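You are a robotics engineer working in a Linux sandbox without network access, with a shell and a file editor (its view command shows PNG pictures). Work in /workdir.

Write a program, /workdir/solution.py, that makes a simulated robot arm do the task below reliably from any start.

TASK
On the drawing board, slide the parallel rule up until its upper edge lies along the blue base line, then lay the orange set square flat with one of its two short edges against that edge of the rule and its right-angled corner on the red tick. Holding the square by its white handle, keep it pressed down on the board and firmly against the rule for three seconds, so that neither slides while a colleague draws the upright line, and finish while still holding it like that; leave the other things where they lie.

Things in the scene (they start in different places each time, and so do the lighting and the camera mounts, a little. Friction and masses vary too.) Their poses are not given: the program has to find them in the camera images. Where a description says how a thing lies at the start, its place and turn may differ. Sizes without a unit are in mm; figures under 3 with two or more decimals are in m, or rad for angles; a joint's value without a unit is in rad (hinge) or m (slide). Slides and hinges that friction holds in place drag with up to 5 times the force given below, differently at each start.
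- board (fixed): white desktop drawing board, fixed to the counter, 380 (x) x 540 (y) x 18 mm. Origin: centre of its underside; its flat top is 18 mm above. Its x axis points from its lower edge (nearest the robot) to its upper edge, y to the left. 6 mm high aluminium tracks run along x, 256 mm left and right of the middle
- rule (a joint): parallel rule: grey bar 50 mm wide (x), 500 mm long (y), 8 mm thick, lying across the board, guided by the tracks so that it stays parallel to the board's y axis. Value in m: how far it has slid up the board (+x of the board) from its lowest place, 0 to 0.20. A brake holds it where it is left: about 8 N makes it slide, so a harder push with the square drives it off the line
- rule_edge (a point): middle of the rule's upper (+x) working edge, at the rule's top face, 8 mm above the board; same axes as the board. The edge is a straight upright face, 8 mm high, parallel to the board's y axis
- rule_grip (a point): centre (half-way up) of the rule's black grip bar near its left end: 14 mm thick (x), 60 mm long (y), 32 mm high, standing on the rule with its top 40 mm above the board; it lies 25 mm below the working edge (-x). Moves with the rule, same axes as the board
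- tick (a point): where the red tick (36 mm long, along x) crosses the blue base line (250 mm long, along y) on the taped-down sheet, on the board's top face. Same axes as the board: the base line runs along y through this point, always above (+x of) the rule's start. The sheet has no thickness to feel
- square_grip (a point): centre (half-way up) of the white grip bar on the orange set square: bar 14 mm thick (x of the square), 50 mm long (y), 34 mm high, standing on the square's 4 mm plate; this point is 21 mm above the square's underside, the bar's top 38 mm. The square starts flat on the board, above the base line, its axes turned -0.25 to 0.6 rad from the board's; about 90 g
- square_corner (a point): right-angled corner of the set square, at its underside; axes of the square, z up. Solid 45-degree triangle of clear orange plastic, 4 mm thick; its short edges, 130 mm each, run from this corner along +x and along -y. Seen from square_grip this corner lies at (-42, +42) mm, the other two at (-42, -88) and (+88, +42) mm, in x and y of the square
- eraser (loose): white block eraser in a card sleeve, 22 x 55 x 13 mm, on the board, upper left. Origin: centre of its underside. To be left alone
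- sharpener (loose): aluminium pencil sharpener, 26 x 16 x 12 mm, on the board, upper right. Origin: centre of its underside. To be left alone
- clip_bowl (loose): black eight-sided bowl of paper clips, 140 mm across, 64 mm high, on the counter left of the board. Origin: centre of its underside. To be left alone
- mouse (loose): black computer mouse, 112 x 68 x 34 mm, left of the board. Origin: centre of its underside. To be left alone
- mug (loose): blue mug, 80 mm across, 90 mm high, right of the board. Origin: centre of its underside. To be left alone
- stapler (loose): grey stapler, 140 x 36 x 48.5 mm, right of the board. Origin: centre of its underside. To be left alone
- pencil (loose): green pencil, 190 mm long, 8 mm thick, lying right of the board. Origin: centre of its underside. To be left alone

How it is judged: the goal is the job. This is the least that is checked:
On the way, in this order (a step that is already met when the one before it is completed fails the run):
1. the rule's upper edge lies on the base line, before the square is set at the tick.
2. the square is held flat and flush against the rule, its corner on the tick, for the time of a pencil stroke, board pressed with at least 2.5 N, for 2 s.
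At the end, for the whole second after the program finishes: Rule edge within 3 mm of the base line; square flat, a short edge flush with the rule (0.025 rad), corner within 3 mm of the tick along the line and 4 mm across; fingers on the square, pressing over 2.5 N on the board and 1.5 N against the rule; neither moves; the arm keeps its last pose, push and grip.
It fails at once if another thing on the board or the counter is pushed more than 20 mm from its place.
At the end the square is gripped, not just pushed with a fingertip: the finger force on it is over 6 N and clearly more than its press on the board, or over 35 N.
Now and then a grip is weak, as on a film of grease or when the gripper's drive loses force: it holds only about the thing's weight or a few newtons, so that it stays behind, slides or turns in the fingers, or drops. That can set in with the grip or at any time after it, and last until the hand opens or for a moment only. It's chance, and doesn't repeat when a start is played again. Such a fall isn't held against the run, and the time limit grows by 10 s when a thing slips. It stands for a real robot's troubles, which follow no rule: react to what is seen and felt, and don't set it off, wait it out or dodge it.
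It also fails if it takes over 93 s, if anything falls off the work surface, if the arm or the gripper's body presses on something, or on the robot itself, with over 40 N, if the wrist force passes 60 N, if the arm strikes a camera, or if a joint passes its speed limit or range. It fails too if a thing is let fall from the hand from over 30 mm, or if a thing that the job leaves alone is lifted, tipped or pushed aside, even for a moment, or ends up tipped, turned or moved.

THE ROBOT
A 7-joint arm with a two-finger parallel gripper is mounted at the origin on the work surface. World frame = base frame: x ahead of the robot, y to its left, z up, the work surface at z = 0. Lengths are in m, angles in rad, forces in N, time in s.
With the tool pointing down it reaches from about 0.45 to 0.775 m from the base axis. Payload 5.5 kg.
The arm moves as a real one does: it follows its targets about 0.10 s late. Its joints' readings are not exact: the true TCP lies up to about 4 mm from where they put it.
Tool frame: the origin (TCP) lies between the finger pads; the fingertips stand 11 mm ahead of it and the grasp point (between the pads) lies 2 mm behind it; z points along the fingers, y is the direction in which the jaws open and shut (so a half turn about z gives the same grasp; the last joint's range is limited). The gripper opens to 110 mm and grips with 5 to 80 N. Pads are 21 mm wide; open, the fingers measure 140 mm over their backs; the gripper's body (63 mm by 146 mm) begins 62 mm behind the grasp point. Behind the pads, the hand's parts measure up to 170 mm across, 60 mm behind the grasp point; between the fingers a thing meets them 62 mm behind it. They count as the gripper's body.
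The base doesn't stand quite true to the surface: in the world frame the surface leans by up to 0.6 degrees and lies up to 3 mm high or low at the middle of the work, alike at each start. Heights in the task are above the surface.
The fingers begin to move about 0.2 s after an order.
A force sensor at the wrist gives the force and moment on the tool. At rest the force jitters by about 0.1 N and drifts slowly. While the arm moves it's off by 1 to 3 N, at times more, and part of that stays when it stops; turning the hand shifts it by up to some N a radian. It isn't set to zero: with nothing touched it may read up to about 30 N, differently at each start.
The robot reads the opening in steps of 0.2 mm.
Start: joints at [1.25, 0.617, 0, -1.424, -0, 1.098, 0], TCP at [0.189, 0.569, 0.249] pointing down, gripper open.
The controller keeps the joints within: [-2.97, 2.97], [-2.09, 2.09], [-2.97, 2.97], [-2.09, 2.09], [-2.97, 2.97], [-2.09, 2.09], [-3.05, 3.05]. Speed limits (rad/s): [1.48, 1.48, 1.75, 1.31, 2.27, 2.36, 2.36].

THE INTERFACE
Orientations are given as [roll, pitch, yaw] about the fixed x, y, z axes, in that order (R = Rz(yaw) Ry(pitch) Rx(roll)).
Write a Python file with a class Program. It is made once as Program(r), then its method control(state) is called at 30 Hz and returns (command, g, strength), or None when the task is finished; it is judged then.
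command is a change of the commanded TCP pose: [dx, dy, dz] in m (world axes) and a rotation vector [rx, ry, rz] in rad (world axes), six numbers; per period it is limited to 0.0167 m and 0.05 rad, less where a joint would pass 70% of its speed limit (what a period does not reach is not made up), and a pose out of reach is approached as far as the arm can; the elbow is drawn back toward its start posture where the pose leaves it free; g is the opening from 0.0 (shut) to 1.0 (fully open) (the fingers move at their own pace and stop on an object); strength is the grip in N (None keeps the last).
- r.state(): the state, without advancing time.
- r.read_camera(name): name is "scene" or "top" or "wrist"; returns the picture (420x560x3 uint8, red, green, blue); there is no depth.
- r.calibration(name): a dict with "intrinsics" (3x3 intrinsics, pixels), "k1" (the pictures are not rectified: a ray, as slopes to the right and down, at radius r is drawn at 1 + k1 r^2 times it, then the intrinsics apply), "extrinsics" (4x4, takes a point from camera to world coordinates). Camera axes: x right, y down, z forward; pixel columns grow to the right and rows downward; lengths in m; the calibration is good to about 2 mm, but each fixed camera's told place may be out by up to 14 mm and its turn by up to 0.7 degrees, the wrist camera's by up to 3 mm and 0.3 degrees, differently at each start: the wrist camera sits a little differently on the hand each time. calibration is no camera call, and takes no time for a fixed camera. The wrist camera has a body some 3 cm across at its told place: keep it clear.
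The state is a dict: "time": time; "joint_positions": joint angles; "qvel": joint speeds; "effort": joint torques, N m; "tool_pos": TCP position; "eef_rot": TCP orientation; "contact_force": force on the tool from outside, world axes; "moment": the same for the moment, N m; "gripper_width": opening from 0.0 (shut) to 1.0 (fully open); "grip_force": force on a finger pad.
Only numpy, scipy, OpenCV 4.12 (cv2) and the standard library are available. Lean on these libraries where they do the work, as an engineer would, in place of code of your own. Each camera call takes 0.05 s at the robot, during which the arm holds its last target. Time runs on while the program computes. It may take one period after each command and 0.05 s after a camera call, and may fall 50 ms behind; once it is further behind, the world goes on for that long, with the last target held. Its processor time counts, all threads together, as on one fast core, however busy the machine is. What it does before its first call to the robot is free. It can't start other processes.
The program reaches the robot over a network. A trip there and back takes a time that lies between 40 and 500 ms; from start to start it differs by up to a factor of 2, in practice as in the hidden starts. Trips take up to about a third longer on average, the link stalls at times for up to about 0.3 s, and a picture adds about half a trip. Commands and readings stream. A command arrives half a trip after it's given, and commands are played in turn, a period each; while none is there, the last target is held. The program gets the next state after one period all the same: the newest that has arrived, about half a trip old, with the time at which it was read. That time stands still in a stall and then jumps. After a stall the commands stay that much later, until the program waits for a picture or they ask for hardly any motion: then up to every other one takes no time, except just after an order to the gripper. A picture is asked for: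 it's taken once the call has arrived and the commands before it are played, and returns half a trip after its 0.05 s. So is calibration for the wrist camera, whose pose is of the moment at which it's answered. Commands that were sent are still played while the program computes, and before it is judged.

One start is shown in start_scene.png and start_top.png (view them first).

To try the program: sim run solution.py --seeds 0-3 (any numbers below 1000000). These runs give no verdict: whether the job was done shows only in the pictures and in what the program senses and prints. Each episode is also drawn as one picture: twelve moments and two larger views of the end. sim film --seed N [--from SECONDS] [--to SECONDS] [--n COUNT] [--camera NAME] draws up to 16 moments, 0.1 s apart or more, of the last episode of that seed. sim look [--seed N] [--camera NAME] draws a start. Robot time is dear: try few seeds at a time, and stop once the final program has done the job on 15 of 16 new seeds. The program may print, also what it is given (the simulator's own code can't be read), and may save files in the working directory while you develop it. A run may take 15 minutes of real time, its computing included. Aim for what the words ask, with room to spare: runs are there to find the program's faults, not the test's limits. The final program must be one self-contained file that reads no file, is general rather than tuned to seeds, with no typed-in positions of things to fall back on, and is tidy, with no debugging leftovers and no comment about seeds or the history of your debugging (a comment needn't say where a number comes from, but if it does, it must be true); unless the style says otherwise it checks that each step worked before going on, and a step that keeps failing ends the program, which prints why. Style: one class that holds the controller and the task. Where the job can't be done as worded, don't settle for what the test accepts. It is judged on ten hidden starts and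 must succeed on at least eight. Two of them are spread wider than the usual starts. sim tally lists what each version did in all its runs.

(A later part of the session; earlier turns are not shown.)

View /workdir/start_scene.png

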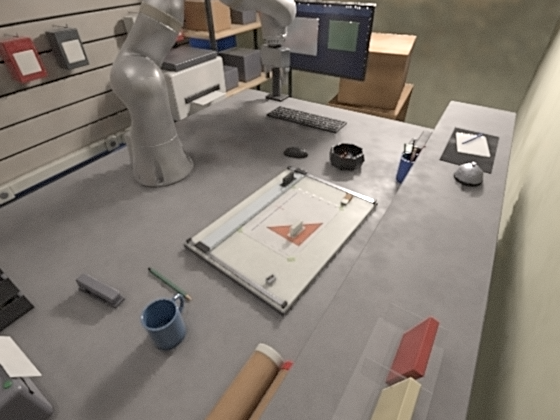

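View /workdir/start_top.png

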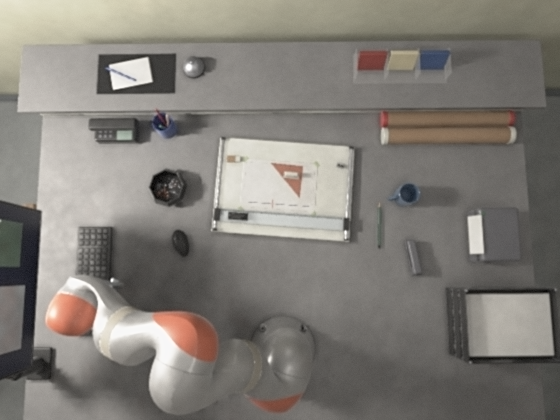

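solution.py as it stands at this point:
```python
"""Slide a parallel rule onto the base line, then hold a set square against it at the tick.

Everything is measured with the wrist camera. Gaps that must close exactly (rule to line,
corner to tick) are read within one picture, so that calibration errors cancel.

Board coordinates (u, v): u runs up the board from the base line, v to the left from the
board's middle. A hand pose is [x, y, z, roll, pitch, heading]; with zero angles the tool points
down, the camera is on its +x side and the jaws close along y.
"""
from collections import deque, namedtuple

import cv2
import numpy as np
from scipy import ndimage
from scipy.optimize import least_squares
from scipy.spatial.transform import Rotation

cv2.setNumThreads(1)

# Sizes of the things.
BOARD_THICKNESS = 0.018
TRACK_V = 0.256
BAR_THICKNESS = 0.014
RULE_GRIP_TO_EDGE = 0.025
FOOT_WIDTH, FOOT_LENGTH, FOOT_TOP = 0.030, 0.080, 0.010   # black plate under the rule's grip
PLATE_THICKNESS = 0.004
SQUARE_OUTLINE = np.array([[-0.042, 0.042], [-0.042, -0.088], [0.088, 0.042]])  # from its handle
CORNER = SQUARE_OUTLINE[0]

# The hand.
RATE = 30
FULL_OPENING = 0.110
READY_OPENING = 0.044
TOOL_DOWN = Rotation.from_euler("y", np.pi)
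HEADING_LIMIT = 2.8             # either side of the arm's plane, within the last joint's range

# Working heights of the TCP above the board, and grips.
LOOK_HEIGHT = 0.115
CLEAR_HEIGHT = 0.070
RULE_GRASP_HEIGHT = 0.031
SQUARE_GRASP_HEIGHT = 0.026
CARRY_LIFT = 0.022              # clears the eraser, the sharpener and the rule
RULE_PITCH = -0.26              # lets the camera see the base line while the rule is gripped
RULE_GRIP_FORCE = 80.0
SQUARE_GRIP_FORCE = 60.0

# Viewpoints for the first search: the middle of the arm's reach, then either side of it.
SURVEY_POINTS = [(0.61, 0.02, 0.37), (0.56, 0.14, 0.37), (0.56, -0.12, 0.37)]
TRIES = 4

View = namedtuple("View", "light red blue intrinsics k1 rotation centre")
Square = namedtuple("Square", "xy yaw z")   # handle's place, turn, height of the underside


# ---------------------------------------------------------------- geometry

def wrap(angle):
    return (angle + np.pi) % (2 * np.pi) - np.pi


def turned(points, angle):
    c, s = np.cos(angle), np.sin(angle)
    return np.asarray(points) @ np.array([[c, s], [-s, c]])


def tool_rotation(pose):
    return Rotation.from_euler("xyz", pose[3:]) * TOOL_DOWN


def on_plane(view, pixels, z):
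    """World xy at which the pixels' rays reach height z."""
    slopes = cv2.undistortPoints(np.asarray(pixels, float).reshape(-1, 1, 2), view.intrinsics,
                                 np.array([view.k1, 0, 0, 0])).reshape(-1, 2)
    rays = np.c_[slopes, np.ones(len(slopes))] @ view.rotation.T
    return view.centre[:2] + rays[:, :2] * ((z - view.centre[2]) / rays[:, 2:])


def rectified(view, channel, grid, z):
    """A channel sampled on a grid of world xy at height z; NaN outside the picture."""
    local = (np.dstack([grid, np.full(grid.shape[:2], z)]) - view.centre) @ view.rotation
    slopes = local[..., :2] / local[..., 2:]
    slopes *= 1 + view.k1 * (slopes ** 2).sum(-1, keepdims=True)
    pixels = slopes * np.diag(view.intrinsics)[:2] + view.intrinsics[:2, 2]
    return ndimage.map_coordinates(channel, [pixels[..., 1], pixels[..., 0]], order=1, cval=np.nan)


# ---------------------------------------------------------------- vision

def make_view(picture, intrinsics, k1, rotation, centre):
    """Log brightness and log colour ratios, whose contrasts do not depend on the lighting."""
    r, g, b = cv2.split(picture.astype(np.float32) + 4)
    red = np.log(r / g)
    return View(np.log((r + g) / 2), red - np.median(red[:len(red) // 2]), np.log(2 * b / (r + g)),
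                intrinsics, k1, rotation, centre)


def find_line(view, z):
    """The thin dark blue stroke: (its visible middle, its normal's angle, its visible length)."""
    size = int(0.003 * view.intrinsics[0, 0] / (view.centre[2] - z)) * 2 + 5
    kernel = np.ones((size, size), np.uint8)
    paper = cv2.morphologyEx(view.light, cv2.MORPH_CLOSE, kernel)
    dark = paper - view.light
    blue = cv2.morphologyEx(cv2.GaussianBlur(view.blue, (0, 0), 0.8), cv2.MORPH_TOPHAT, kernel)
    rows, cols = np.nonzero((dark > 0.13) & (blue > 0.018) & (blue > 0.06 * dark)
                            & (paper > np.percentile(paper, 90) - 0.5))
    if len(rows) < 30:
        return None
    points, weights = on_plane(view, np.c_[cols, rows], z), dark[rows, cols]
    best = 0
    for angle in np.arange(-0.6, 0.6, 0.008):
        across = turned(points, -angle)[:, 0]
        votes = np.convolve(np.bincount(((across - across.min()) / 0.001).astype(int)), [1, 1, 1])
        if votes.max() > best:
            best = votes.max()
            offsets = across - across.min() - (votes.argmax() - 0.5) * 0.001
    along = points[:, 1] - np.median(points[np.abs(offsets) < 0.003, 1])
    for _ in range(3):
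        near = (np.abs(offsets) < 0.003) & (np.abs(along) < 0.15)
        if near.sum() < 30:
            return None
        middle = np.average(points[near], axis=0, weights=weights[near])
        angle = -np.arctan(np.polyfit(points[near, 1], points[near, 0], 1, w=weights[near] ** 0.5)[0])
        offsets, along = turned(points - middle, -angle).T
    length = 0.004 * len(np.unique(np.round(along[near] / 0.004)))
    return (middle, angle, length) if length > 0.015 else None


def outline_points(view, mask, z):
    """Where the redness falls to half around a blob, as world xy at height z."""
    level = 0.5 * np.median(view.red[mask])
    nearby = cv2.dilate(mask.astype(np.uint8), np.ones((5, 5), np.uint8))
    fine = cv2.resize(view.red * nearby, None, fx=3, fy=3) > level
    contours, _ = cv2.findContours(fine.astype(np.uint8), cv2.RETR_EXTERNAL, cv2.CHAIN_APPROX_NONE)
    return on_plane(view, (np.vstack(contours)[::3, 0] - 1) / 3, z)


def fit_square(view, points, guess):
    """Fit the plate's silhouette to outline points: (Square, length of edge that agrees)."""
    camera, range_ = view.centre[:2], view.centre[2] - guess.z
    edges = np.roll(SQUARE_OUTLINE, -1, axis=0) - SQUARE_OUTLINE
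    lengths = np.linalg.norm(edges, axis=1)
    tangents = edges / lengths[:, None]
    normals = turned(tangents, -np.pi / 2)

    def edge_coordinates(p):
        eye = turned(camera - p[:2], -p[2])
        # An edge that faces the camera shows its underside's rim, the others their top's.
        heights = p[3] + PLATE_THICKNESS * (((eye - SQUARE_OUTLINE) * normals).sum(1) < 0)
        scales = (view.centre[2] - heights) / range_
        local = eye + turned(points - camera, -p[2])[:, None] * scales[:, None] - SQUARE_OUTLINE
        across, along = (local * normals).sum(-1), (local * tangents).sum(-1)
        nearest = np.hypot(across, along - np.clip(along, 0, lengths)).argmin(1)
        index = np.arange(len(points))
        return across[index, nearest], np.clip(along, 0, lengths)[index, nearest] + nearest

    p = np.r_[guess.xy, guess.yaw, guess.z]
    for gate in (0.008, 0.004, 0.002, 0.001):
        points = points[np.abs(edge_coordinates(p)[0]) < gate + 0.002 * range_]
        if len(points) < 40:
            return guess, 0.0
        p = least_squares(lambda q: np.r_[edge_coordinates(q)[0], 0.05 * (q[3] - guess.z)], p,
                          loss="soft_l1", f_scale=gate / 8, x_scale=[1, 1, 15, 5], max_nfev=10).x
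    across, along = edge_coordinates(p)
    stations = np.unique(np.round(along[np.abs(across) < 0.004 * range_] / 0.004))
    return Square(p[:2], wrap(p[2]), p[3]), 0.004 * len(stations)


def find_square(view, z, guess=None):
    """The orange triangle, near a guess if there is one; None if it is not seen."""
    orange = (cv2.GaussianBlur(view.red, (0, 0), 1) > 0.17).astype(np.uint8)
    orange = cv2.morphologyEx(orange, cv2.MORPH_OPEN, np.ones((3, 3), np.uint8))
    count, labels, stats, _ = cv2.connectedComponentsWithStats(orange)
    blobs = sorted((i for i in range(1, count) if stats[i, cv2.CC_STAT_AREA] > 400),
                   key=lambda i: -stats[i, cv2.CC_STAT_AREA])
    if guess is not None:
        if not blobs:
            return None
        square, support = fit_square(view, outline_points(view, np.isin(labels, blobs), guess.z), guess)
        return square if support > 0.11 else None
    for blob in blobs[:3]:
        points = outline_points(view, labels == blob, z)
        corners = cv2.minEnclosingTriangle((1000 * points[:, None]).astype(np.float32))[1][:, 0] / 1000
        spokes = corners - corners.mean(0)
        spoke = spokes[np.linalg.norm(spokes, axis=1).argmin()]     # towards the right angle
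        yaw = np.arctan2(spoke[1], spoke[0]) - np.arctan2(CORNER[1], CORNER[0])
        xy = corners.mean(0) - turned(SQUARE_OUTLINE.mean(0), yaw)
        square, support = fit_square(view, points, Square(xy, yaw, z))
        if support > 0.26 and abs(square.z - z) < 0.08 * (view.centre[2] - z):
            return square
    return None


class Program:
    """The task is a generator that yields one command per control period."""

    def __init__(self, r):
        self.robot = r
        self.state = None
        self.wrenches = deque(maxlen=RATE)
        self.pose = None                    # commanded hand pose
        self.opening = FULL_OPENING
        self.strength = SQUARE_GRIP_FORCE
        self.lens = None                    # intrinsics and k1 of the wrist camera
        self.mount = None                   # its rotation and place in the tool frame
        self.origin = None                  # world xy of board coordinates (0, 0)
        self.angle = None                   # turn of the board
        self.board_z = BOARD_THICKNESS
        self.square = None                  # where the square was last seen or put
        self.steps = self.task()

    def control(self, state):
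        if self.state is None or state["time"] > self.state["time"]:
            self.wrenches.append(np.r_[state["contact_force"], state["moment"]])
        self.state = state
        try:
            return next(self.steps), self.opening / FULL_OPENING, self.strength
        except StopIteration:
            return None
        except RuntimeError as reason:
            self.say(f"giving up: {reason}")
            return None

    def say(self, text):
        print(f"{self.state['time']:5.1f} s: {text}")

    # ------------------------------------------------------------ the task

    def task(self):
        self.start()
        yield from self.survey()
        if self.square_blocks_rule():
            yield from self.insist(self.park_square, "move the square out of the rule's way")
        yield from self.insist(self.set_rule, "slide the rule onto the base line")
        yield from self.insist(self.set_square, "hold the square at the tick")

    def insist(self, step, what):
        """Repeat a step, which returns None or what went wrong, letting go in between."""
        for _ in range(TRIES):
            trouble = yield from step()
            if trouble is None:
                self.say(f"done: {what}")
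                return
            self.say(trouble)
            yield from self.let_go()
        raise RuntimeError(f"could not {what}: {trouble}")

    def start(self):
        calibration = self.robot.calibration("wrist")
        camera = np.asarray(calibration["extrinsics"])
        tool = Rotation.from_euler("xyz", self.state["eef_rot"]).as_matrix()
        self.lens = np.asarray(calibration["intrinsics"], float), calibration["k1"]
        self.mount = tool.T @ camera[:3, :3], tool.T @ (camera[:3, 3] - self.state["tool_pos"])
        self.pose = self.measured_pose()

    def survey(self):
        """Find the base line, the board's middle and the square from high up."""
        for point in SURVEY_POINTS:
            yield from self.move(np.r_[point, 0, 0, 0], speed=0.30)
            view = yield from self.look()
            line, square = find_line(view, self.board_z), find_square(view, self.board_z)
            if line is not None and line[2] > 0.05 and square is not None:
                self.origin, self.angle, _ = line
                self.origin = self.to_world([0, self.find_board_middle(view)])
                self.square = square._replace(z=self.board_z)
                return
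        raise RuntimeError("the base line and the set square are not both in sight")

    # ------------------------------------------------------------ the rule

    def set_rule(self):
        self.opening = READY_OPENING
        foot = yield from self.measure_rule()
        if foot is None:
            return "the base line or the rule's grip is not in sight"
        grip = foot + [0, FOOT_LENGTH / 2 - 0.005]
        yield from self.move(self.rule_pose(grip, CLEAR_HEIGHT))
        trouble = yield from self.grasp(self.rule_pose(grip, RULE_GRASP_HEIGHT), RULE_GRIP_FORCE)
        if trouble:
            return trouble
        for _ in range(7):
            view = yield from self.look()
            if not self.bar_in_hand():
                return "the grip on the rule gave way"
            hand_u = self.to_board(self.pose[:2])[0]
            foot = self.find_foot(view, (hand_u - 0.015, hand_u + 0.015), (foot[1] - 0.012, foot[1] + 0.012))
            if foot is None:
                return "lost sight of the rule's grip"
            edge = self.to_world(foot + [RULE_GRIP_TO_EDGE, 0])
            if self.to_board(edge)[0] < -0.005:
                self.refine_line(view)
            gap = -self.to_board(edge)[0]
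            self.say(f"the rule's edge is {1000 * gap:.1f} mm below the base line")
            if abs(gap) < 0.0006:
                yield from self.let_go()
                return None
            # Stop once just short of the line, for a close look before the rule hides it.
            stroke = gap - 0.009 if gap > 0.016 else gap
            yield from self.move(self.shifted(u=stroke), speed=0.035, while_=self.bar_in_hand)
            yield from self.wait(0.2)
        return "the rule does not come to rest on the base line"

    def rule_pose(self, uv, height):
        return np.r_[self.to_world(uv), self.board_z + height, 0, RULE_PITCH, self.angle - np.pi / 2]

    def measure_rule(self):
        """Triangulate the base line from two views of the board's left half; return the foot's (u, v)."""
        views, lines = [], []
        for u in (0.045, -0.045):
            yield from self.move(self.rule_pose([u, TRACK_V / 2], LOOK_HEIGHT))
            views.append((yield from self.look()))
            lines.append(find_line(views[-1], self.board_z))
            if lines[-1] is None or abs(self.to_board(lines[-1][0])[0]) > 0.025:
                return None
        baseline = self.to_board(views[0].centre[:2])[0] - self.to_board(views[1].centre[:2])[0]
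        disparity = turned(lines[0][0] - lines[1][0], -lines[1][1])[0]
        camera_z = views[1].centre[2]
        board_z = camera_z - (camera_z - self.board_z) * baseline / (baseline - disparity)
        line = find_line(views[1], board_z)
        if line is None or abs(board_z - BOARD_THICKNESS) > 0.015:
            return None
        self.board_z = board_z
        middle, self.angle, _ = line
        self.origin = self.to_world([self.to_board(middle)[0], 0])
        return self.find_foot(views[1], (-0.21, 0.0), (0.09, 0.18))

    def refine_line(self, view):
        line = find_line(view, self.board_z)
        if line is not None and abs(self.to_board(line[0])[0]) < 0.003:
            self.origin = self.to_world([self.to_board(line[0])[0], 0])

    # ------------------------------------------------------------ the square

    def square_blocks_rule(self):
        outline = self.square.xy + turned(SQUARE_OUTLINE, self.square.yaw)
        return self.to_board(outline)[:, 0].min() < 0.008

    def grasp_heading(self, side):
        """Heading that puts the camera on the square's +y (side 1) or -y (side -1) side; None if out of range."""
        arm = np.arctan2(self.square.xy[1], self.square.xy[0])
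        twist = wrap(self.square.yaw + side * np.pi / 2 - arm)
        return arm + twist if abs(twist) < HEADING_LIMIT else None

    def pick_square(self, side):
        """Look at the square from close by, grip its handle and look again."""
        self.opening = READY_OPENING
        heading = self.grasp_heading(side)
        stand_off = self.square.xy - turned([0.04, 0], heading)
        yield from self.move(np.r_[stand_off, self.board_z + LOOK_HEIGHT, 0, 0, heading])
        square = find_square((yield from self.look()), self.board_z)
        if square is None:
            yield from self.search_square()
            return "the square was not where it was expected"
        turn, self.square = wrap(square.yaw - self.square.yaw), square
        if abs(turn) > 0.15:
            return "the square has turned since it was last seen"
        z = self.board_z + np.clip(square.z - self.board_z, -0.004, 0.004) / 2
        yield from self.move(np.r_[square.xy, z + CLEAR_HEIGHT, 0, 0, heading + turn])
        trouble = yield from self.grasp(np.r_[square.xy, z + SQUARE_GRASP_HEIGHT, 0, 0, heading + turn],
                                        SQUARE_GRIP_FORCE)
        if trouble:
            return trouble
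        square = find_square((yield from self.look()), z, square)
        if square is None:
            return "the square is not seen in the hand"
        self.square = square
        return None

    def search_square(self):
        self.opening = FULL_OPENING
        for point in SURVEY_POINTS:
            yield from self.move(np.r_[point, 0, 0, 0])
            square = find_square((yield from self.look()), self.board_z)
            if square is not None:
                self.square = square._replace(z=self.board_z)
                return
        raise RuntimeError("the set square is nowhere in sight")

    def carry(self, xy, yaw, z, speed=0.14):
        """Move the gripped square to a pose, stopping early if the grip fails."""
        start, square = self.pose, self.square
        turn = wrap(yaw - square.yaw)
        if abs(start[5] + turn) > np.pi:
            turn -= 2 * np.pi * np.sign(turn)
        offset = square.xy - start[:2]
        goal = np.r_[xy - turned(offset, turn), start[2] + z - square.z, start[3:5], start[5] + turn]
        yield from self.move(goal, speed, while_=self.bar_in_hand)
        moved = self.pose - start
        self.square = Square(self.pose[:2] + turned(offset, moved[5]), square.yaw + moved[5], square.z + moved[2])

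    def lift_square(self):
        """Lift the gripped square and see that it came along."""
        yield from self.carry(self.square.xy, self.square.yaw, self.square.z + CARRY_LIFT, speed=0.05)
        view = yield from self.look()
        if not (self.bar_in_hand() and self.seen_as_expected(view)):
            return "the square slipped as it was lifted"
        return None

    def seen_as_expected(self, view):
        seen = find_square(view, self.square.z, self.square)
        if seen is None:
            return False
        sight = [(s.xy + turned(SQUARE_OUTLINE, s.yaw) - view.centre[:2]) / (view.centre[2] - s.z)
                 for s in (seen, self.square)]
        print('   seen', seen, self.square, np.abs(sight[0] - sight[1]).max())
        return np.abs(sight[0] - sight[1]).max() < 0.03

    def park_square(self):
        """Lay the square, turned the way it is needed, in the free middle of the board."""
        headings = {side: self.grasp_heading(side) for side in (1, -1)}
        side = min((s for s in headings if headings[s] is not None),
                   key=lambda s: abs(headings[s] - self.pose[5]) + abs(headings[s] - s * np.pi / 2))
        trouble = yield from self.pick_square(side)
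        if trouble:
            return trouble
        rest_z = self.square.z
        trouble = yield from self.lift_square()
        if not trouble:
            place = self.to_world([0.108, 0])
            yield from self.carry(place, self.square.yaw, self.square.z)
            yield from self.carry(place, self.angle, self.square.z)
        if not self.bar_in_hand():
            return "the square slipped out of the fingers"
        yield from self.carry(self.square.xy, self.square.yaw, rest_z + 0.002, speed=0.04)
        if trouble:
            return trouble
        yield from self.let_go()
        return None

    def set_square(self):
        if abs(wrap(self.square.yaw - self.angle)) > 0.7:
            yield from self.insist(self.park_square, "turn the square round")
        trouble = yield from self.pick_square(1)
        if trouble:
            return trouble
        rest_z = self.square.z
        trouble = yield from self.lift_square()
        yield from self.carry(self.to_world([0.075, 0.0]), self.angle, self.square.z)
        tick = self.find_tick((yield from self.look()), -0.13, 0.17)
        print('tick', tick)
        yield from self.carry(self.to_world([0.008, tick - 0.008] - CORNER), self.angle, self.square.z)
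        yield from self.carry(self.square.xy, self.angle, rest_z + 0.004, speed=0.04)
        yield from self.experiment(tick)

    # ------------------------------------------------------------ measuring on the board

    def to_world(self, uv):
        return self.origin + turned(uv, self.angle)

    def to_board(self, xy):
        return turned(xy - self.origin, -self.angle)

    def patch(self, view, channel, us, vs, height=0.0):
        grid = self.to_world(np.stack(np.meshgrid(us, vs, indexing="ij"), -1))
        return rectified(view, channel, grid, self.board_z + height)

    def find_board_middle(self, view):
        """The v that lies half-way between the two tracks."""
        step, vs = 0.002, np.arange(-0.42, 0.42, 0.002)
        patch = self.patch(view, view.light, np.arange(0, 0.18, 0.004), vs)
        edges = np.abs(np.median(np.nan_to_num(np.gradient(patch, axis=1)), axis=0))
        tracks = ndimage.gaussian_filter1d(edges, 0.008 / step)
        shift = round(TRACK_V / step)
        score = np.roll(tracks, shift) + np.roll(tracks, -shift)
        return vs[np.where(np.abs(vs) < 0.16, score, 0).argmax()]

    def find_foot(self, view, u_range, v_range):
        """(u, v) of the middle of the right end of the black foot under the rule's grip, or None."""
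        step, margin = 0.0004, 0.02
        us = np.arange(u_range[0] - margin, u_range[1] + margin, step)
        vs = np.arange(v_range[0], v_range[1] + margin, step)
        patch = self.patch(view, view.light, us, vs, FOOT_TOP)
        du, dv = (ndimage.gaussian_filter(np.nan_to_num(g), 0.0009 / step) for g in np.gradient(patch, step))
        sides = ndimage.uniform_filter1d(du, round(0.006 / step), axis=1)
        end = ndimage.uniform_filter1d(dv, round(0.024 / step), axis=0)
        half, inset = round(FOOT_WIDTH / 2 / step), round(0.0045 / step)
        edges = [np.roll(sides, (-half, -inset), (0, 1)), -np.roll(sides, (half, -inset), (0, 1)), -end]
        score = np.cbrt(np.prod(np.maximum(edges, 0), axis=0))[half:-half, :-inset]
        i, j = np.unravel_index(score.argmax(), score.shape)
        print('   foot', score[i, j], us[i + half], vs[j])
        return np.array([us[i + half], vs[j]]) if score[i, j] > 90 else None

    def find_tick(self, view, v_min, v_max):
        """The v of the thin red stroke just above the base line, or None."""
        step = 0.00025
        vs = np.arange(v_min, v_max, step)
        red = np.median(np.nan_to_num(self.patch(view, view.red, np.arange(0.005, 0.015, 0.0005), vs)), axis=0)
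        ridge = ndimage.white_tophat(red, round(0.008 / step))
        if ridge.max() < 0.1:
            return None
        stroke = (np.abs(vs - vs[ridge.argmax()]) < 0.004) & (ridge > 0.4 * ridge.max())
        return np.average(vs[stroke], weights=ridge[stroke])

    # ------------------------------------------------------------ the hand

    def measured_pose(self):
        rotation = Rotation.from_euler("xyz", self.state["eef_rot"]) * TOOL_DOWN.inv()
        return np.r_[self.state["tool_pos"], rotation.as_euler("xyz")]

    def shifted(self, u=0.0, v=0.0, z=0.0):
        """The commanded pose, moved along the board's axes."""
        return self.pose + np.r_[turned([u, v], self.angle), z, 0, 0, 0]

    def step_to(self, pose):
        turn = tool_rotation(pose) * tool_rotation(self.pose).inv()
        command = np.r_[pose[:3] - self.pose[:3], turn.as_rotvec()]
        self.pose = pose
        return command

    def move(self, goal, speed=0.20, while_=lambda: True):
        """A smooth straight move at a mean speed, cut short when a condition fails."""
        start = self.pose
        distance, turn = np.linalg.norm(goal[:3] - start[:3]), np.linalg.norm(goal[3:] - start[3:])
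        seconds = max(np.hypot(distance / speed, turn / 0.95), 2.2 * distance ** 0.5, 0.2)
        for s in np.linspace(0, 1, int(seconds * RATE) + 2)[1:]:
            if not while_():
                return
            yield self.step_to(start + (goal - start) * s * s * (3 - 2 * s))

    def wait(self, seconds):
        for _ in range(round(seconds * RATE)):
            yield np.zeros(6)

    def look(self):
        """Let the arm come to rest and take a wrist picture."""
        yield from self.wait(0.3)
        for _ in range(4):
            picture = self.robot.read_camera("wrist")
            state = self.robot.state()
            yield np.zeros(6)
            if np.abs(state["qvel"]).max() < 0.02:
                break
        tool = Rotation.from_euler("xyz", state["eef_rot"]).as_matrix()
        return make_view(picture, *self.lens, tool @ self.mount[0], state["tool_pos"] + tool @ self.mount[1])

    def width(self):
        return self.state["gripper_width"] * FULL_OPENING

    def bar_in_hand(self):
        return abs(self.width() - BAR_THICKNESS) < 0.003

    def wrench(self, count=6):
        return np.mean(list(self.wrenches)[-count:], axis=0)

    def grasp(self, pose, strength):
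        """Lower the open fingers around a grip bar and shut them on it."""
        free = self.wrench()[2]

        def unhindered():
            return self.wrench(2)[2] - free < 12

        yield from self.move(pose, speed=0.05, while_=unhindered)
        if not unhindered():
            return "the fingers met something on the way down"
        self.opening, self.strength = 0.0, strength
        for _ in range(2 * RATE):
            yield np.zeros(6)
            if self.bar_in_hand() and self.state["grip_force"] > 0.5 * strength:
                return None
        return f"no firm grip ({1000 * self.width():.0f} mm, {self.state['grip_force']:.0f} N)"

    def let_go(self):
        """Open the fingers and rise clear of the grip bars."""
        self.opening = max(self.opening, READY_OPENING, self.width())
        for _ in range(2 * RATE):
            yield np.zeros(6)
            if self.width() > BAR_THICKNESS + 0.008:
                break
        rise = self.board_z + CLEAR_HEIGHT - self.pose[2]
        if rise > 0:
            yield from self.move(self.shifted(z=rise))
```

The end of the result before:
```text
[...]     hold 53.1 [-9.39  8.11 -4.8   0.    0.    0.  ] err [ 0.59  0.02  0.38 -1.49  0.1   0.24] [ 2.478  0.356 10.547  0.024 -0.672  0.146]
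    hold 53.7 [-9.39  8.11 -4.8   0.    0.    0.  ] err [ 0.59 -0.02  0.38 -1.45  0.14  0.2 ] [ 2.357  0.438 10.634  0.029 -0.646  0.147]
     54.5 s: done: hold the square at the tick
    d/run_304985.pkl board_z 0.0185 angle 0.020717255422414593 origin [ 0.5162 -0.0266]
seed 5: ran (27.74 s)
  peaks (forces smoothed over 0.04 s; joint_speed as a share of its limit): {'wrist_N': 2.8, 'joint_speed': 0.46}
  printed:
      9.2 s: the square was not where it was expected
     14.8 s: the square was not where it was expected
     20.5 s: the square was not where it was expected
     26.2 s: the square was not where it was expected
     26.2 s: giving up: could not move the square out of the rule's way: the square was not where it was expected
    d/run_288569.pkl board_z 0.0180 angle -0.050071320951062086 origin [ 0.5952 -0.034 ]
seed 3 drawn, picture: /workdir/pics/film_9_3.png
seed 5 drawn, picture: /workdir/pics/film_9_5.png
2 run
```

```bash
cd /workdir; cat > show.py <<'E'
import cv2,numpy as np,pickle,sys
a=[]
for arg in sys.argv[1:]:
    n,*ix=arg.split(':'); s,l=pickle.load(open(f'd/run_{n}.pkl','rb'))
    for i in (map(int,ix[0].split(',')) if ix else range(len(s))):
        im=s[i][0][...,::-1].copy(); cv2.putText(im,f'{n} #{i} t={s[i][2]:.1f}',(5,410),0,.6,(0,255,255),1); a.append(im)
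while len(a)%3: a.append(a[0]*0)
cv2.imwrite('m.png',np.vstack([np.hstack(a[i:i+3]) for i in range(0,len(a),3)]))
E
python3 show.py 304985:1,2,3,4,5,6,7,9,10,11 288569:0,1
```

View /workdir/m.png

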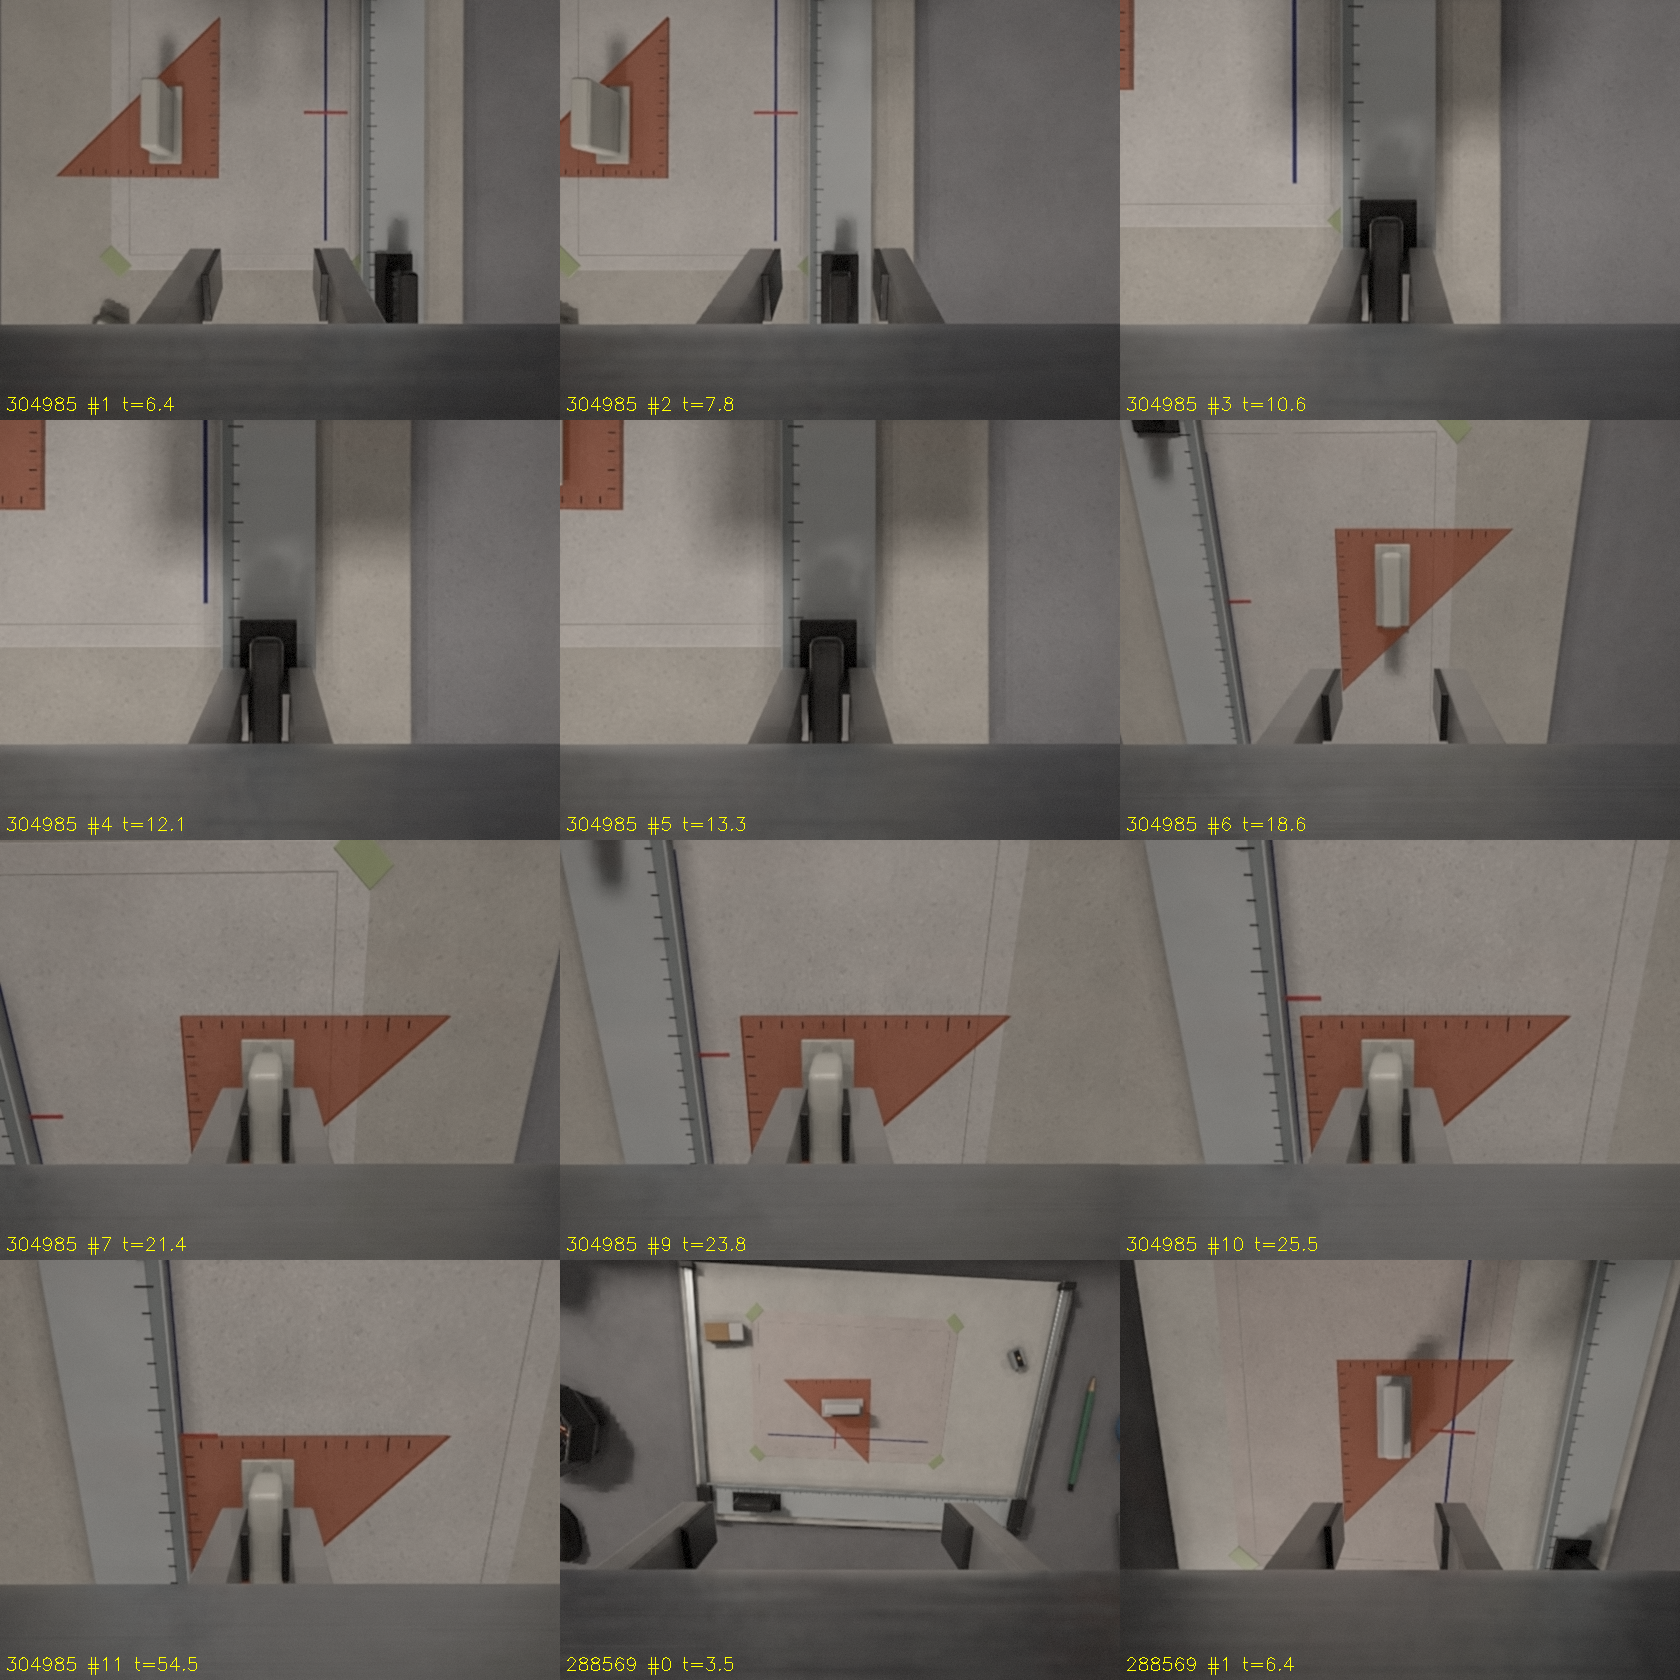

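```bash
cd /workdir; cat > ed.py <<'E'
t=open('solution.py').read()
def sub(a,b):
    global t
    assert t.count(a)==1,(t.count(a),a); t=t.replace(a,b)
def between(a,b,new):
    global t
    i=t.index(a); j=t.index(b,i) if b else len(t); t=t[:i]+new+t[j:]
def save(): open('solution.py','w').write(t)
E
python3 - <<'E'
from ed import *
sub('''SQUARE_GRIP_FORCE = 60.0
''','''HOLD_GRIP_FORCE = 55.0
CARRY_GRIP_FORCE = 20.0
LIGHT_GRIP_FORCE = 7.0          # lets the handle slide in the fingers if the square lands early

# Force control of the square.
PRESS = 6.5                     # on the board
PUSH_RANGE = (4.5, 7.0)         # against the rule: half of what its brake holds, within this range
STIFFNESS_DOWN, STIFFNESS_SIDE = 32e3, 8e3      # N/m at the square
STIFFNESS_TILT, STIFFNESS_TURN = 120.0, 80.0    # N m/rad assumed for the gains
SENSOR_HEIGHT = 0.22            # of the wrist sensor above the gripped square's underside
''')
sub('''TRACK_V = 0.256
''','''TRACK_V = 0.256
TICK_LENGTH = 0.036
''')
between('def find_square','class Program','''def find_square(view, z, guess=None):
    """The orange triangle, near a guess if there is one; None if it is not seen."""
    orange = (cv2.GaussianBlur(view.red, (0, 0), 1) > 0.17).astype(np.uint8)
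    orange = cv2.morphologyEx(orange, cv2.MORPH_OPEN, stroke_kernel(view, z))     # drops the tick
    _, labels, stats, _ = cv2.connectedComponentsWithStats(orange)
    areas = stats[1:, cv2.CC_STAT_AREA]
    blobs = [1 + i for i in np.argsort(-areas)[:3] if areas[i] > 200]
    if not blobs:
        return None
    if guess is not None:
        square, support = fit_square(view, outline_points(view, np.isin(labels, blobs), guess.z), guess)
        return square if support > 0.11 else None
    # The eraser's sleeve is orange too, and the handle can cut the square's picture in two.
    for group in [*combinations(blobs, 1), *combinations(blobs, 2)]:
        points = outline_points(view, np.isin(labels, group), z)
        hull = cv2.convexHull((1000 * points).astype(np.float32))
        corners = cv2.approxPolyN(hull, 3).reshape(3, 2) / 1000
        spokes = corners - corners.mean(0)
        spoke = spokes[np.linalg.norm(spokes, axis=1).argmin()]     # towards the right angle
        yaw = np.arctan2(spoke[1], spoke[0]) - np.arctan2(CORNER[1], CORNER[0])
        xy = corners.mean(0) - turned(SQUARE_OUTLINE.mean(0), yaw)
        square, support = fit_square(view, points, Square(xy, yaw, z))
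        if support > 0.26 and abs(square.z - z) < 0.08 * (view.centre[2] - z):
            return square
    return None


''')
sub('''namedtuple

import cv2''','''namedtuple
from itertools import combinations

import cv2''')
sub('''def find_line(''','''def stroke_kernel(view, z):
    """A disc somewhat wider than a pencil stroke appears at height z."""
    size = int(0.003 * view.intrinsics[0, 0] / (view.centre[2] - z)) * 2 + 3
    return cv2.getStructuringElement(cv2.MORPH_ELLIPSE, (size, size))


def find_line(''')
sub('''    size = int(0.003 * view.intrinsics[0, 0] / (view.centre[2] - z)) * 2 + 5
    kernel = np.ones((size, size), np.uint8)
''','''    kernel = np.ones(np.add(stroke_kernel(view, z).shape, 2), np.uint8)
''')
between('    def __init__','    def say','''    def __init__(self, r):
        self.robot = r
        self.state = None
        self.stale = 0                      # periods since the last fresh state
        self.wrenches = deque(maxlen=RATE)
        self.trips = []                     # network round trips, timed on the pictures
        self.pose = None                    # commanded hand pose
        self.opening = FULL_OPENING
        self.strength = CARRY_GRIP_FORCE
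        self.lens = None                    # intrinsics and k1 of the wrist camera
        self.mount = None                   # its rotation and place in the tool frame
        self.jaw_offset = 0.0               # where the camera sees the middle of the jaws
        self.origin = None                  # world xy of board coordinates (0, 0)
        self.angle = None                   # turn of the board
        self.board_z = BOARD_THICKNESS
        self.tick = None                    # its v
        self.drag = 0.0                     # force that made the rule slide
        self.square = None                  # where the square was last seen or put
        self.rest_z = None                  # TCP height at which it was gripped, while it is held
        self.steps = self.task()

    def control(self, state):
        fresh = self.state is None or state["time"] > self.state["time"]
        if fresh:
            self.wrenches.append(np.r_[state["contact_force"], state["moment"]])
        self.state, self.stale = state, 0 if fresh else self.stale + 1
        try:
            return next(self.steps), self.opening / FULL_OPENING, self.strength
        except StopIteration:
            return None
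        except RuntimeError as reason:
            self.say(f"giving up: {reason}")
            return None

''')
between('    def task','    def insist','''    def task(self):
        self.start()
        yield from self.survey()
        yield from self.rule_stage()
        yield from self.insist(self.set_square, "hold the square at the tick")

    def rule_stage(self):
        if self.square_blocks_rule():
            yield from self.insist(self.park_square, "move the square out of the rule's way")
        yield from self.insist(self.set_rule, "slide the rule onto the base line")

''')
between('    def set_rule','    def rule_pose','''    def set_rule(self):
        self.opening = READY_OPENING
        foot = yield from self.measure_rule()
        if foot is None or self.tick is None:
            return "the base line, the tick or the rule's grip is not in sight"
        grip = foot + [0, FOOT_LENGTH / 2 - 0.005]
        yield from self.move(self.rule_pose(grip, CLEAR_HEIGHT))
        yield from self.wait(0.4)
        zero = self.wrench(3)
        trouble = yield from self.grasp(self.rule_pose(grip, RULE_GRASP_HEIGHT), RULE_GRIP_FORCE)
        if trouble:
            return trouble

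        def thrust():
            return -self.load(zero)[0][0]

        for _ in range(7):
            view = yield from self.look(touching=True)
            if not self.bar_in_hand():
                return "the grip on the rule gave way"
            hand_u = self.to_board(self.pose[:2])[0]
            foot = self.find_foot(view, (hand_u - 0.015, hand_u + 0.015), (foot[1] - 0.012, foot[1] + 0.012))
            if foot is None:
                return "lost sight of the rule's grip"
            edge = self.to_world(foot + [RULE_GRIP_TO_EDGE, 0])
            if self.to_board(edge)[0] < -0.005:
                self.refine_line(view)
            gap = -self.to_board(edge)[0]
            self.say(f"the rule's edge is {1000 * gap:.1f} mm below the base line")
            if abs(gap) < 0.0006:
                yield from self.move(self.shifted(u=-0.8 * thrust() / STIFFNESS_SIDE))
                yield from self.let_go()
                return None
            # Stop once just short of the line, for a close look before the rule hides it.
            stroke = gap - 0.009 if gap > 0.016 else gap
            # An arm that is not yet leaning on the rule bends before the rule moves.
            stroke += np.sign(gap) * max(0.7 * self.drag - np.sign(gap) * thrust(), 0) / STIFFNESS_SIDE
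            thrusts = []
            for command in chain(self.move(self.shifted(u=stroke), 0.03,
                                           lambda: self.bar_in_hand() and abs(thrust()) < 50), self.wait(0.2)):
                thrusts.append(abs(thrust()))
                yield command
            if abs(stroke) > 0.005:
                self.drag = np.percentile(thrusts, 70)
        return "the rule does not come to rest on the base line"

''')
sub('import combinations','import chain, combinations')
sub('''        for u in (0.045, -0.045):
            yield from self.move(self.rule_pose([u, TRACK_V / 2], LOOK_HEIGHT))''','''        for uv in ([0.045, 0.095], [-0.05, 0.135]):
            yield from self.move(self.rule_pose(uv, LOOK_HEIGHT))''')
sub('''        return self.find_foot(views[1]''','''        tick = self.find_tick(views[0], -0.12, 0.09) or self.find_tick(views[1], 0.05, 0.14)
        if tick is not None:
            self.tick = tick[1]
        return self.find_foot(views[1]''')
sub('.min() < 0.008','.min() < 0.012')
between('        z = self.board_z + np.clip','    def search_square','''        z = self.board_z + np.clip(square.z - self.board_z, -0.004, 0.004) / 2
        heading += turn
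        # Err up the board, so that the closing jaws cannot shove the square into the rule.
        xy = square.xy - turned([0, self.jaw_offset], heading) + turned([0.001, 0], self.angle)
        yield from self.move(np.r_[xy, z + CLEAR_HEIGHT, 0, 0, heading])
        trouble = yield from self.grasp(np.r_[xy, z + SQUARE_GRASP_HEIGHT, 0, 0, heading], CARRY_GRIP_FORCE)
        if trouble:
            return trouble
        square = find_square((yield from self.look(touching=True)), z, square)
        if square is None:
            return "the square is not seen in the hand"
        self.square, self.rest_z = square, self.pose[2]
        self.jaw_offset = turned(square.xy - self.pose[:2], -heading)[1]
        return None

''')
between('    def carry','    # ------------------------------------------------------------ measuring','''    def carry(self, xy, yaw, lift, speed=0.14):
        """Take the gripped square to a place, turn and height, stopping early if the grip fails."""
        turn = wrap(self.pose[5] + yaw - self.square.yaw) - self.pose[5]
        offset = turned(self.square.xy - self.pose[:2], turn)
        goal = np.r_[xy - offset, self.rest_z + lift, self.pose[3:5], self.pose[5] + turn]
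        yield from self.move(goal, speed, while_=self.bar_in_hand)

    def lift_square(self, side):
        trouble = yield from self.pick_square(side)
        if trouble:
            return trouble
        yield from self.carry(self.square.xy, self.square.yaw, CARRY_LIFT, speed=0.05)
        return self.slip_in((yield from self.look()))

    def slip_in(self, view):
        """What is wrong, if the square no longer sits in the hand as it did."""
        seen = find_square(view, self.square.z, self.square)
        if seen is None or not self.bar_in_hand():
            return "the square slipped out of the fingers"
        sight = [(s.xy + turned(SQUARE_OUTLINE, s.yaw) - view.centre[:2]) / (view.centre[2] - s.z)
                 for s in (seen, self.square)]
        ahead = turned(sight[1], -self.pose[5])[:, 0] > -0.5        # corners that the hand does not hide
        print('   slip', np.abs(sight[0] - sight[1])[ahead].max())
        if np.abs(sight[0] - sight[1])[ahead].max() > 0.009:
            return "the square slid in the fingers"
        return None

    def park_square(self):
        """Lay the square, turned the way it is needed, in the free middle of the board."""
        headings = {side: self.grasp_heading(side) for side in (1, -1)}
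        side = min((s for s in headings if headings[s] is not None),
                   key=lambda s: abs(headings[s] - self.pose[5]) + abs(headings[s] - s * np.pi / 2))
        trouble = yield from self.lift_square(side)
        if trouble:
            return trouble
        place = self.to_world([0.108, 0])
        yield from self.carry(place, self.square.yaw, CARRY_LIFT)
        yield from self.carry(place, self.angle, CARRY_LIFT)
        if not self.bar_in_hand():
            return "the square slipped out of the fingers"
        yield from self.let_go()
        return None

    def set_square(self):
        if abs(wrap(self.square.yaw - self.angle)) > 0.9:
            yield from self.insist(self.park_square, "turn the square round")
        for stage in (self.lift_square(1), self.lay_square(), self.seat_square()):
            trouble = yield from stage
            if trouble:
                return trouble
        return None

    def beside_tick(self, u, v):
        """Where the handle is when the corner lies at (u, v) from the tick."""
        return self.to_world([u, self.tick + v] - CORNER)

    def lay_square(self):
        """Set the square down flat, a little short of the rule and of the tick."""
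        yield from self.carry(self.beside_tick(0.016, -0.016), self.angle, CARRY_LIFT)
        view = yield from self.look()
        trouble = self.slip_in(view) or self.refine_tick(view)
        if trouble:
            return trouble
        yield from self.carry(self.beside_tick(0.008, -0.009), self.angle, 0.003, speed=0.03)
        self.strength = HOLD_GRIP_FORCE
        zero = yield from self.tare()
        step = 14 / STIFFNESS_DOWN / self.delay() / RATE        # 14 N build up before the touch is felt
        while self.load(zero, 2)[0][2] < 1.5:
            if self.pose[2] < self.rest_z - 0.005 or not self.bar_in_hand():
                return "the square gives way instead of pressing on the board"
            yield self.step_to(self.shifted(z=-step if self.stale < 3 else 0))
        yield from self.move(self.shifted(z=8 / STIFFNESS_DOWN))
        yield from self.wait(self.delay())
        return (yield from self.comply(zero, PRESS, 0, 0.3))

    def seat_square(self):
        """Bring the flat square to the tick, lean it on the rule, press it down and hold it."""
        view = yield from self.look(touching=True)
        square = find_square(view, self.square.z, self.square)
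        trouble = self.refine_tick(view) if square else "the square is not seen in the hand"
        if trouble:
            return trouble
        self.square, self.rest_z = square, self.pose[2]
        # Meeting the rule just off the board keeps the board's friction out of the measured push.
        yield from self.move(self.shifted(z=0.0008))
        yield from self.carry(self.beside_tick(0.0015, 0), self.angle, 0.0008, speed=0.015)
        zero = yield from self.tare()
        push = np.clip(self.drag / 2, *PUSH_RANGE)
        trouble = yield from self.comply(zero, 0, push, 0.2)
        if trouble:
            return trouble
        yield from self.move(self.shifted(z=-0.0006), speed=0.0015)
        for seconds in (0.3, HOLD_TIME):
            trouble = (yield from self.comply(zero, PRESS, push, seconds)) or (yield from self.check_seat())
            if trouble:
                return trouble
        trouble = yield from self.comply(zero, PRESS, push, 0.2)
        force = self.load(zero)[0]
        self.say(f"press {force[2]:.1f} N, push {force[0]:.1f} N (the rule slid at {self.drag:.0f} N), "
                 f"grip {self.state['grip_force']:.0f} N")
        return trouble

    def check_seat(self):
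        square = find_square((yield from self.look(touching=True)), self.square.z, self.square)
        if square is None:
            return "the square is not seen in the hand"
        self.square = square
        u, v = self.to_board(square.xy + turned(CORNER, square.yaw)) - [0, self.tick]
        skew = wrap(square.yaw - self.angle)
        self.say(f"the corner is {1000 * u:.1f} mm above and {1000 * v:.1f} mm left of the tick, "
                 f"skew {skew:.3f} rad")
        if abs(v) > 0.0015 or abs(skew) > 0.018:
            return "the square is not on the tick and flush"
        if abs(u) > 0.0022:
            yield from self.let_go()
            yield from self.rule_stage()
            return "the rule had left the base line"
        return None

    def comply(self, zero, press, push, seconds):
        """Regulate the press on the board and the push on the rule until both have held for a time.

        The hand also tilts until the board bears on the middle of the plate, which is then flat,
        and turns until the rule bears on the middle part of the edge, which is then flush.
        """
        def beyond(value, margin):
            return value - np.clip(value, -margin, margin)

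        start, gain = self.pose, 0.5 / self.delay() / RATE
        began = steady_since = self.state["time"]
        while self.state["time"] - steady_since < seconds:
            force, moment = self.load(zero)
            moved = self.pose - start
            if not self.bar_in_hand() or self.state["grip_force"] < 0.7 * self.strength or moved[2] < -0.0025:
                return "the grip on the square gave way"
            if steady_since - began > 20 * self.delay() or np.linalg.norm(moved[:2]) > 0.012:
                return f"the contact does not settle (press {force[2]:.1f} N, push {force[0]:.1f} N)"
            excess = force - [push, 0, press if press else force[2]]
            tilt = beyond(moment[:2], 0.012 * max(force[2], 2)) if press and not push else np.zeros(2)
            edge_middle = SQUARE_OUTLINE[:2].mean(0)
            twist = moment[2] - edge_middle[0] * force[1] + edge_middle[1] * force[0]
            twist = beyond(twist, 0.025 * max(force[0], 2)) if push and not press else 0.0
            if max(abs(excess[0]), abs(excess[2]) / 1.5) > 1 or np.abs([*tilt, twist]).max() > 0.06:
                steady_since = self.state["time"]
            give = np.r_[turned([excess[0] / STIFFNESS_SIDE, 0], self.angle), excess[2] / STIFFNESS_DOWN,
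                         turned(tilt, self.angle - self.pose[5]) / STIFFNESS_TILT, twist / STIFFNESS_TURN]
            yield self.step_to(self.pose + (gain * give if self.stale < 3 else 0))
        return None

''')
sub('''PRESS = 6.5 ''','''HOLD_TIME = 3.2
PRESS = 6.5 ''')
between('    def find_tick','    # ------------------------------------------------------------ the hand','''    def find_tick(self, view, v_min, v_max):
        """(u, v) of the tick's middle, judged from its half above the base line, or None."""
        step = 0.00025
        us, vs = np.arange(0.003, 0.032, step), np.arange(v_min, v_max, step)
        red = np.nan_to_num(self.patch(view, view.red, us, vs))
        ridge = ndimage.white_tophat(red, (1, round(0.008 / step)))
        across = ridge[us < 0.009].mean(0)
        if across.max() < 0.1:
            return None
        stroke = (np.abs(vs - vs[across.argmax()]) < 0.004) & (across > 0.5 * across.max())
        along = ridge[:, stroke].mean(1)
        top = us[along > 0.5 * along.max()].max()
        return top - TICK_LENGTH / 2, np.average(vs[stroke], weights=across[stroke])

    def refine_tick(self, view):
        tick = self.find_tick(view, self.tick - 0.025, self.tick + 0.025)
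        print('   tick', tick, self.tick)
        if tick is None:
            return "the tick is not in sight"
        self.origin, self.tick = self.to_world([tick[0], 0]), tick[1]
        return None

''')
sub('''        self.pose = pose
        return command''','''        if self.rest_z is not None:
            xy, yaw, z = self.square
            change = pose - self.pose
            self.square = Square(pose[:2] + turned(xy - self.pose[:2], change[5]), yaw + change[5], z + change[2])
        self.pose = pose
        return command''')
sub('''    def step_to(self, pose):
''','''    def step_to(self, pose):
        """The command that leads to a nearby pose; a held square is reckoned to go along."""
''')
between('    def look','    def width','''    def look(self, touching=False):
        """Let the arm come to rest and take a wrist picture."""
        yield from self.wait(0.3)
        for _ in range(4):
            asked = self.state["time"]
            picture = self.robot.read_camera("wrist")
            state = self.robot.state()
            self.trips.append((state["time"] - asked - 0.05) / 1.5)
            yield np.zeros(6)
            if np.abs(state["qvel"]).max() < 0.02:
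                break
        if not touching and np.abs(self.measured_pose() - self.pose).max() > 0.002:
            self.step_to(self.measured_pose())      # adopt what a speed or reach limit left undone
        tool = Rotation.from_euler("xyz", state["eef_rot"]).as_matrix()
        return make_view(picture, *self.lens, tool @ self.mount[0], state["tool_pos"] + tool @ self.mount[1])

    def delay(self):
        """Time from a command until its effect shows in the smoothed force."""
        return np.median(self.trips) + 0.2

''')
sub('''    def grasp(self''','''    def tare(self):
        yield from self.wait(self.delay() + 0.45)
        return self.wrench(8)

    def load(self, zero, count=4):
        """Force on the hand, and moment about the point of the board below it, in the board's axes."""
        force, moment = Rotation.from_euler("z", -self.angle).apply((self.wrench(count) - zero).reshape(2, 3))
        return force, moment + np.cross([0, 0, SENSOR_HEIGHT], force)

    def grasp(self''')
between('    def let_go',None,'''    def let_go(self):
        """Lower a held square onto the board, open the fingers and rise clear of the grip bars."""
        if self.rest_z is not None and self.pose[2] > self.rest_z + 0.001 and self.bar_in_hand():
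            self.strength = LIGHT_GRIP_FORCE
            yield from self.wait(0.25)
            yield from self.carry(self.square.xy, self.square.yaw, 0.0005, speed=0.035)
        self.rest_z = None
        self.opening = np.clip(self.width(), READY_OPENING, FULL_OPENING)
        self.strength = CARRY_GRIP_FORCE
        for _ in range(2 * RATE):
            yield np.zeros(6)
            if self.width() > BAR_THICKNESS + 0.008:
                break
        rise = self.board_z + CLEAR_HEIGHT - self.pose[2]
        if rise > 0:
            yield from self.move(self.shifted(z=rise))
''')
sub("        print('   foot', score[i, j], us[i + half], vs[j])\n","")
save()
E
cat >> wrap.py <<'E'
    def comply(s,zero,press,push,seconds):
        g=super().comply(zero,press,push,seconds); p0=s.pose.copy(); t0=s.state['time']; i=0
        def rep(k):
            f,m=s.load(zero); print('     ',k,'%.1f %.1f dt=%.1f'%(press,push,s.state['time']-t0),((s.pose-p0)*1e3).round(2),f.round(1),m.round(2),'delay %.2f'%s.delay())
        while True:
            if VERB and i%8==0: rep('.')
            i+=1
            try: c=next(g)
            except StopIteration as e:
                if seconds!=.2 or not press: rep('end')
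                return e.value
            yield c
E
cat > go.sh <<'E'
(cat solution.py wrap.py; echo "VERB=${2:-0}") > dev.py; sim run dev.py --seeds $1
E
cat > t1.py <<'E'
import pickle,glob,time
from solution import *
np.set_printoptions(precision=4,suppress=True)
for f in sorted(glob.glob('d/survey*')):
    n,im,c,st=pickle.load(open(f,'rb'))[0][0]
    t=time.process_time();v=make_view(im,c['intrinsics'],c['k1'],c['extrinsics'][:3,:3],c['extrinsics'][:3,3])
    l=find_line(v,.018);s=find_square(v,.018);p=Program(None);p.origin,p.angle,_=l
    print(l,s,p.find_board_middle(v),time.process_time()-t)
s,l=pickle.load(open('d/run_288569.pkl','rb'))
for x in s[:2]: print(find_square(make_view(x[0],*x[1]),.018))
E
python3 t1.py | sed 's/np.float64//g' && sh go.sh 5 1
```

```text
(array([0.5151, 0.0171]), (-0.03301567896469605), 0.17200000000000001) Square(xy=array([0.6138, 0.145 ]), yaw=(-0.8447925518687844), z=(0.01212559121846356)) 0.018000000000000405 0.04674767999999996
(array([0.597 , 0.0028]), (-0.049870077486768326), 0.2) Square(xy=array([0.6428, 0.01  ]), yaw=(-3.135906403432877), z=(0.00964197309842255)) -0.03599999999999964 0.03522988600000021
(array([0.5722, 0.2449]), (-0.10634923607141633), 0.17200000000000001) Square(xy=array([0.6012, 0.1058]), yaw=(0.19655632628438857), z=(0.011012253168173648)) -0.0999999999999997 0.04560672099999996
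(array([0.6208, 0.0652]), (-0.07423445986305464), 0.23600000000000002) Square(xy=array([0.7009, 0.1153]), yaw=(-0.3157365118402593), z=(0.012102383419851091)) 0.042000000000000426 0.02835859899999993
(array([ 0.5334, -0.0526]), (0.06978798932779147), 0.088) Square(xy=array([0.538 , 0.0906]), yaw=(-2.1174347981126185), z=(0.008782419593612815)) 0.10200000000000048 0.027284440000000076
(array([ 0.5177, -0.1374]), (-0.019277203758732375), 0.084) Square(xy=array([0.6247, 0.0277]), yaw=(-2.875690099666248), z=(0.011058231577641488)) 0.10200000000000048 0.02669020100000008
Square(xy=array([0.643 , 0.0098]), yaw=(-3.1366843458766693), z=(0.009757511414317088))
Square(xy=array([0.6418, 0.0076]), yaw=(-3.1369106957334743), z=(0.01493751438972326))
seed 5: ran (15.58 s)
  peaks (forces smoothed over 0.04 s; joint_speed as a share of its limit): {'wrist_N': 2.94, 'joint_speed': 0.45}
  printed:
      9.2 s: the square was not where it was expected
    Traceback (most recent call last):
      File "/workdir/dev.py", line 754, in control
        try: c=super().control(st)
               ~~~~~~~~~~~~~~~^^^^
      File "/workdir/dev.py", line 242, in control
        return next(self.steps), self.opening / FULL_OPENING, self.strength
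               ~~~~^^^^^^^^^^^^
      File "/workdir/dev.py", line 257, in task
        yield from self.rule_stage()
      File "/workdir/dev.py", line 262, in rule_stage
        yield from self.insist(self.park_square, "move the square out of the rule's way")
      File "/workdir/dev.py", line 268, in insist
        trouble = yield from step()
                  ^^^^^^^^^^^^^^^^^
      File "/workdir/dev.py", line 459, in park_square
        trouble = yield from self.lift_square(side)
                  ^^^^^^^^^^^^^^^^^^^^^^^^^^^^^^^^^
      File "/workdir/dev.py", line 435, in lift_square
        trouble = yield from self.pick_square(side)
                  ^^^^^^^^^^^^^^^^^^^^^^^^^^^^^^^^^
      File "/workdir/dev.py", line 410, in pick_square
        square = find_square((yield from self.look(touching=True)), z, square)
                                         ~~~~~~~~~^^^^^^^^^^^^^^^
    TypeError: Program.look() got an unexpected keyword argument 'touching'
    
    d/run_288569.pkl board_z 0.0180 angle -0.050071320951062086 origin [ 0.5952 -0.034 ]
seed 5 drawn, picture: /workdir/pics/film_10_5.png
1 run
```

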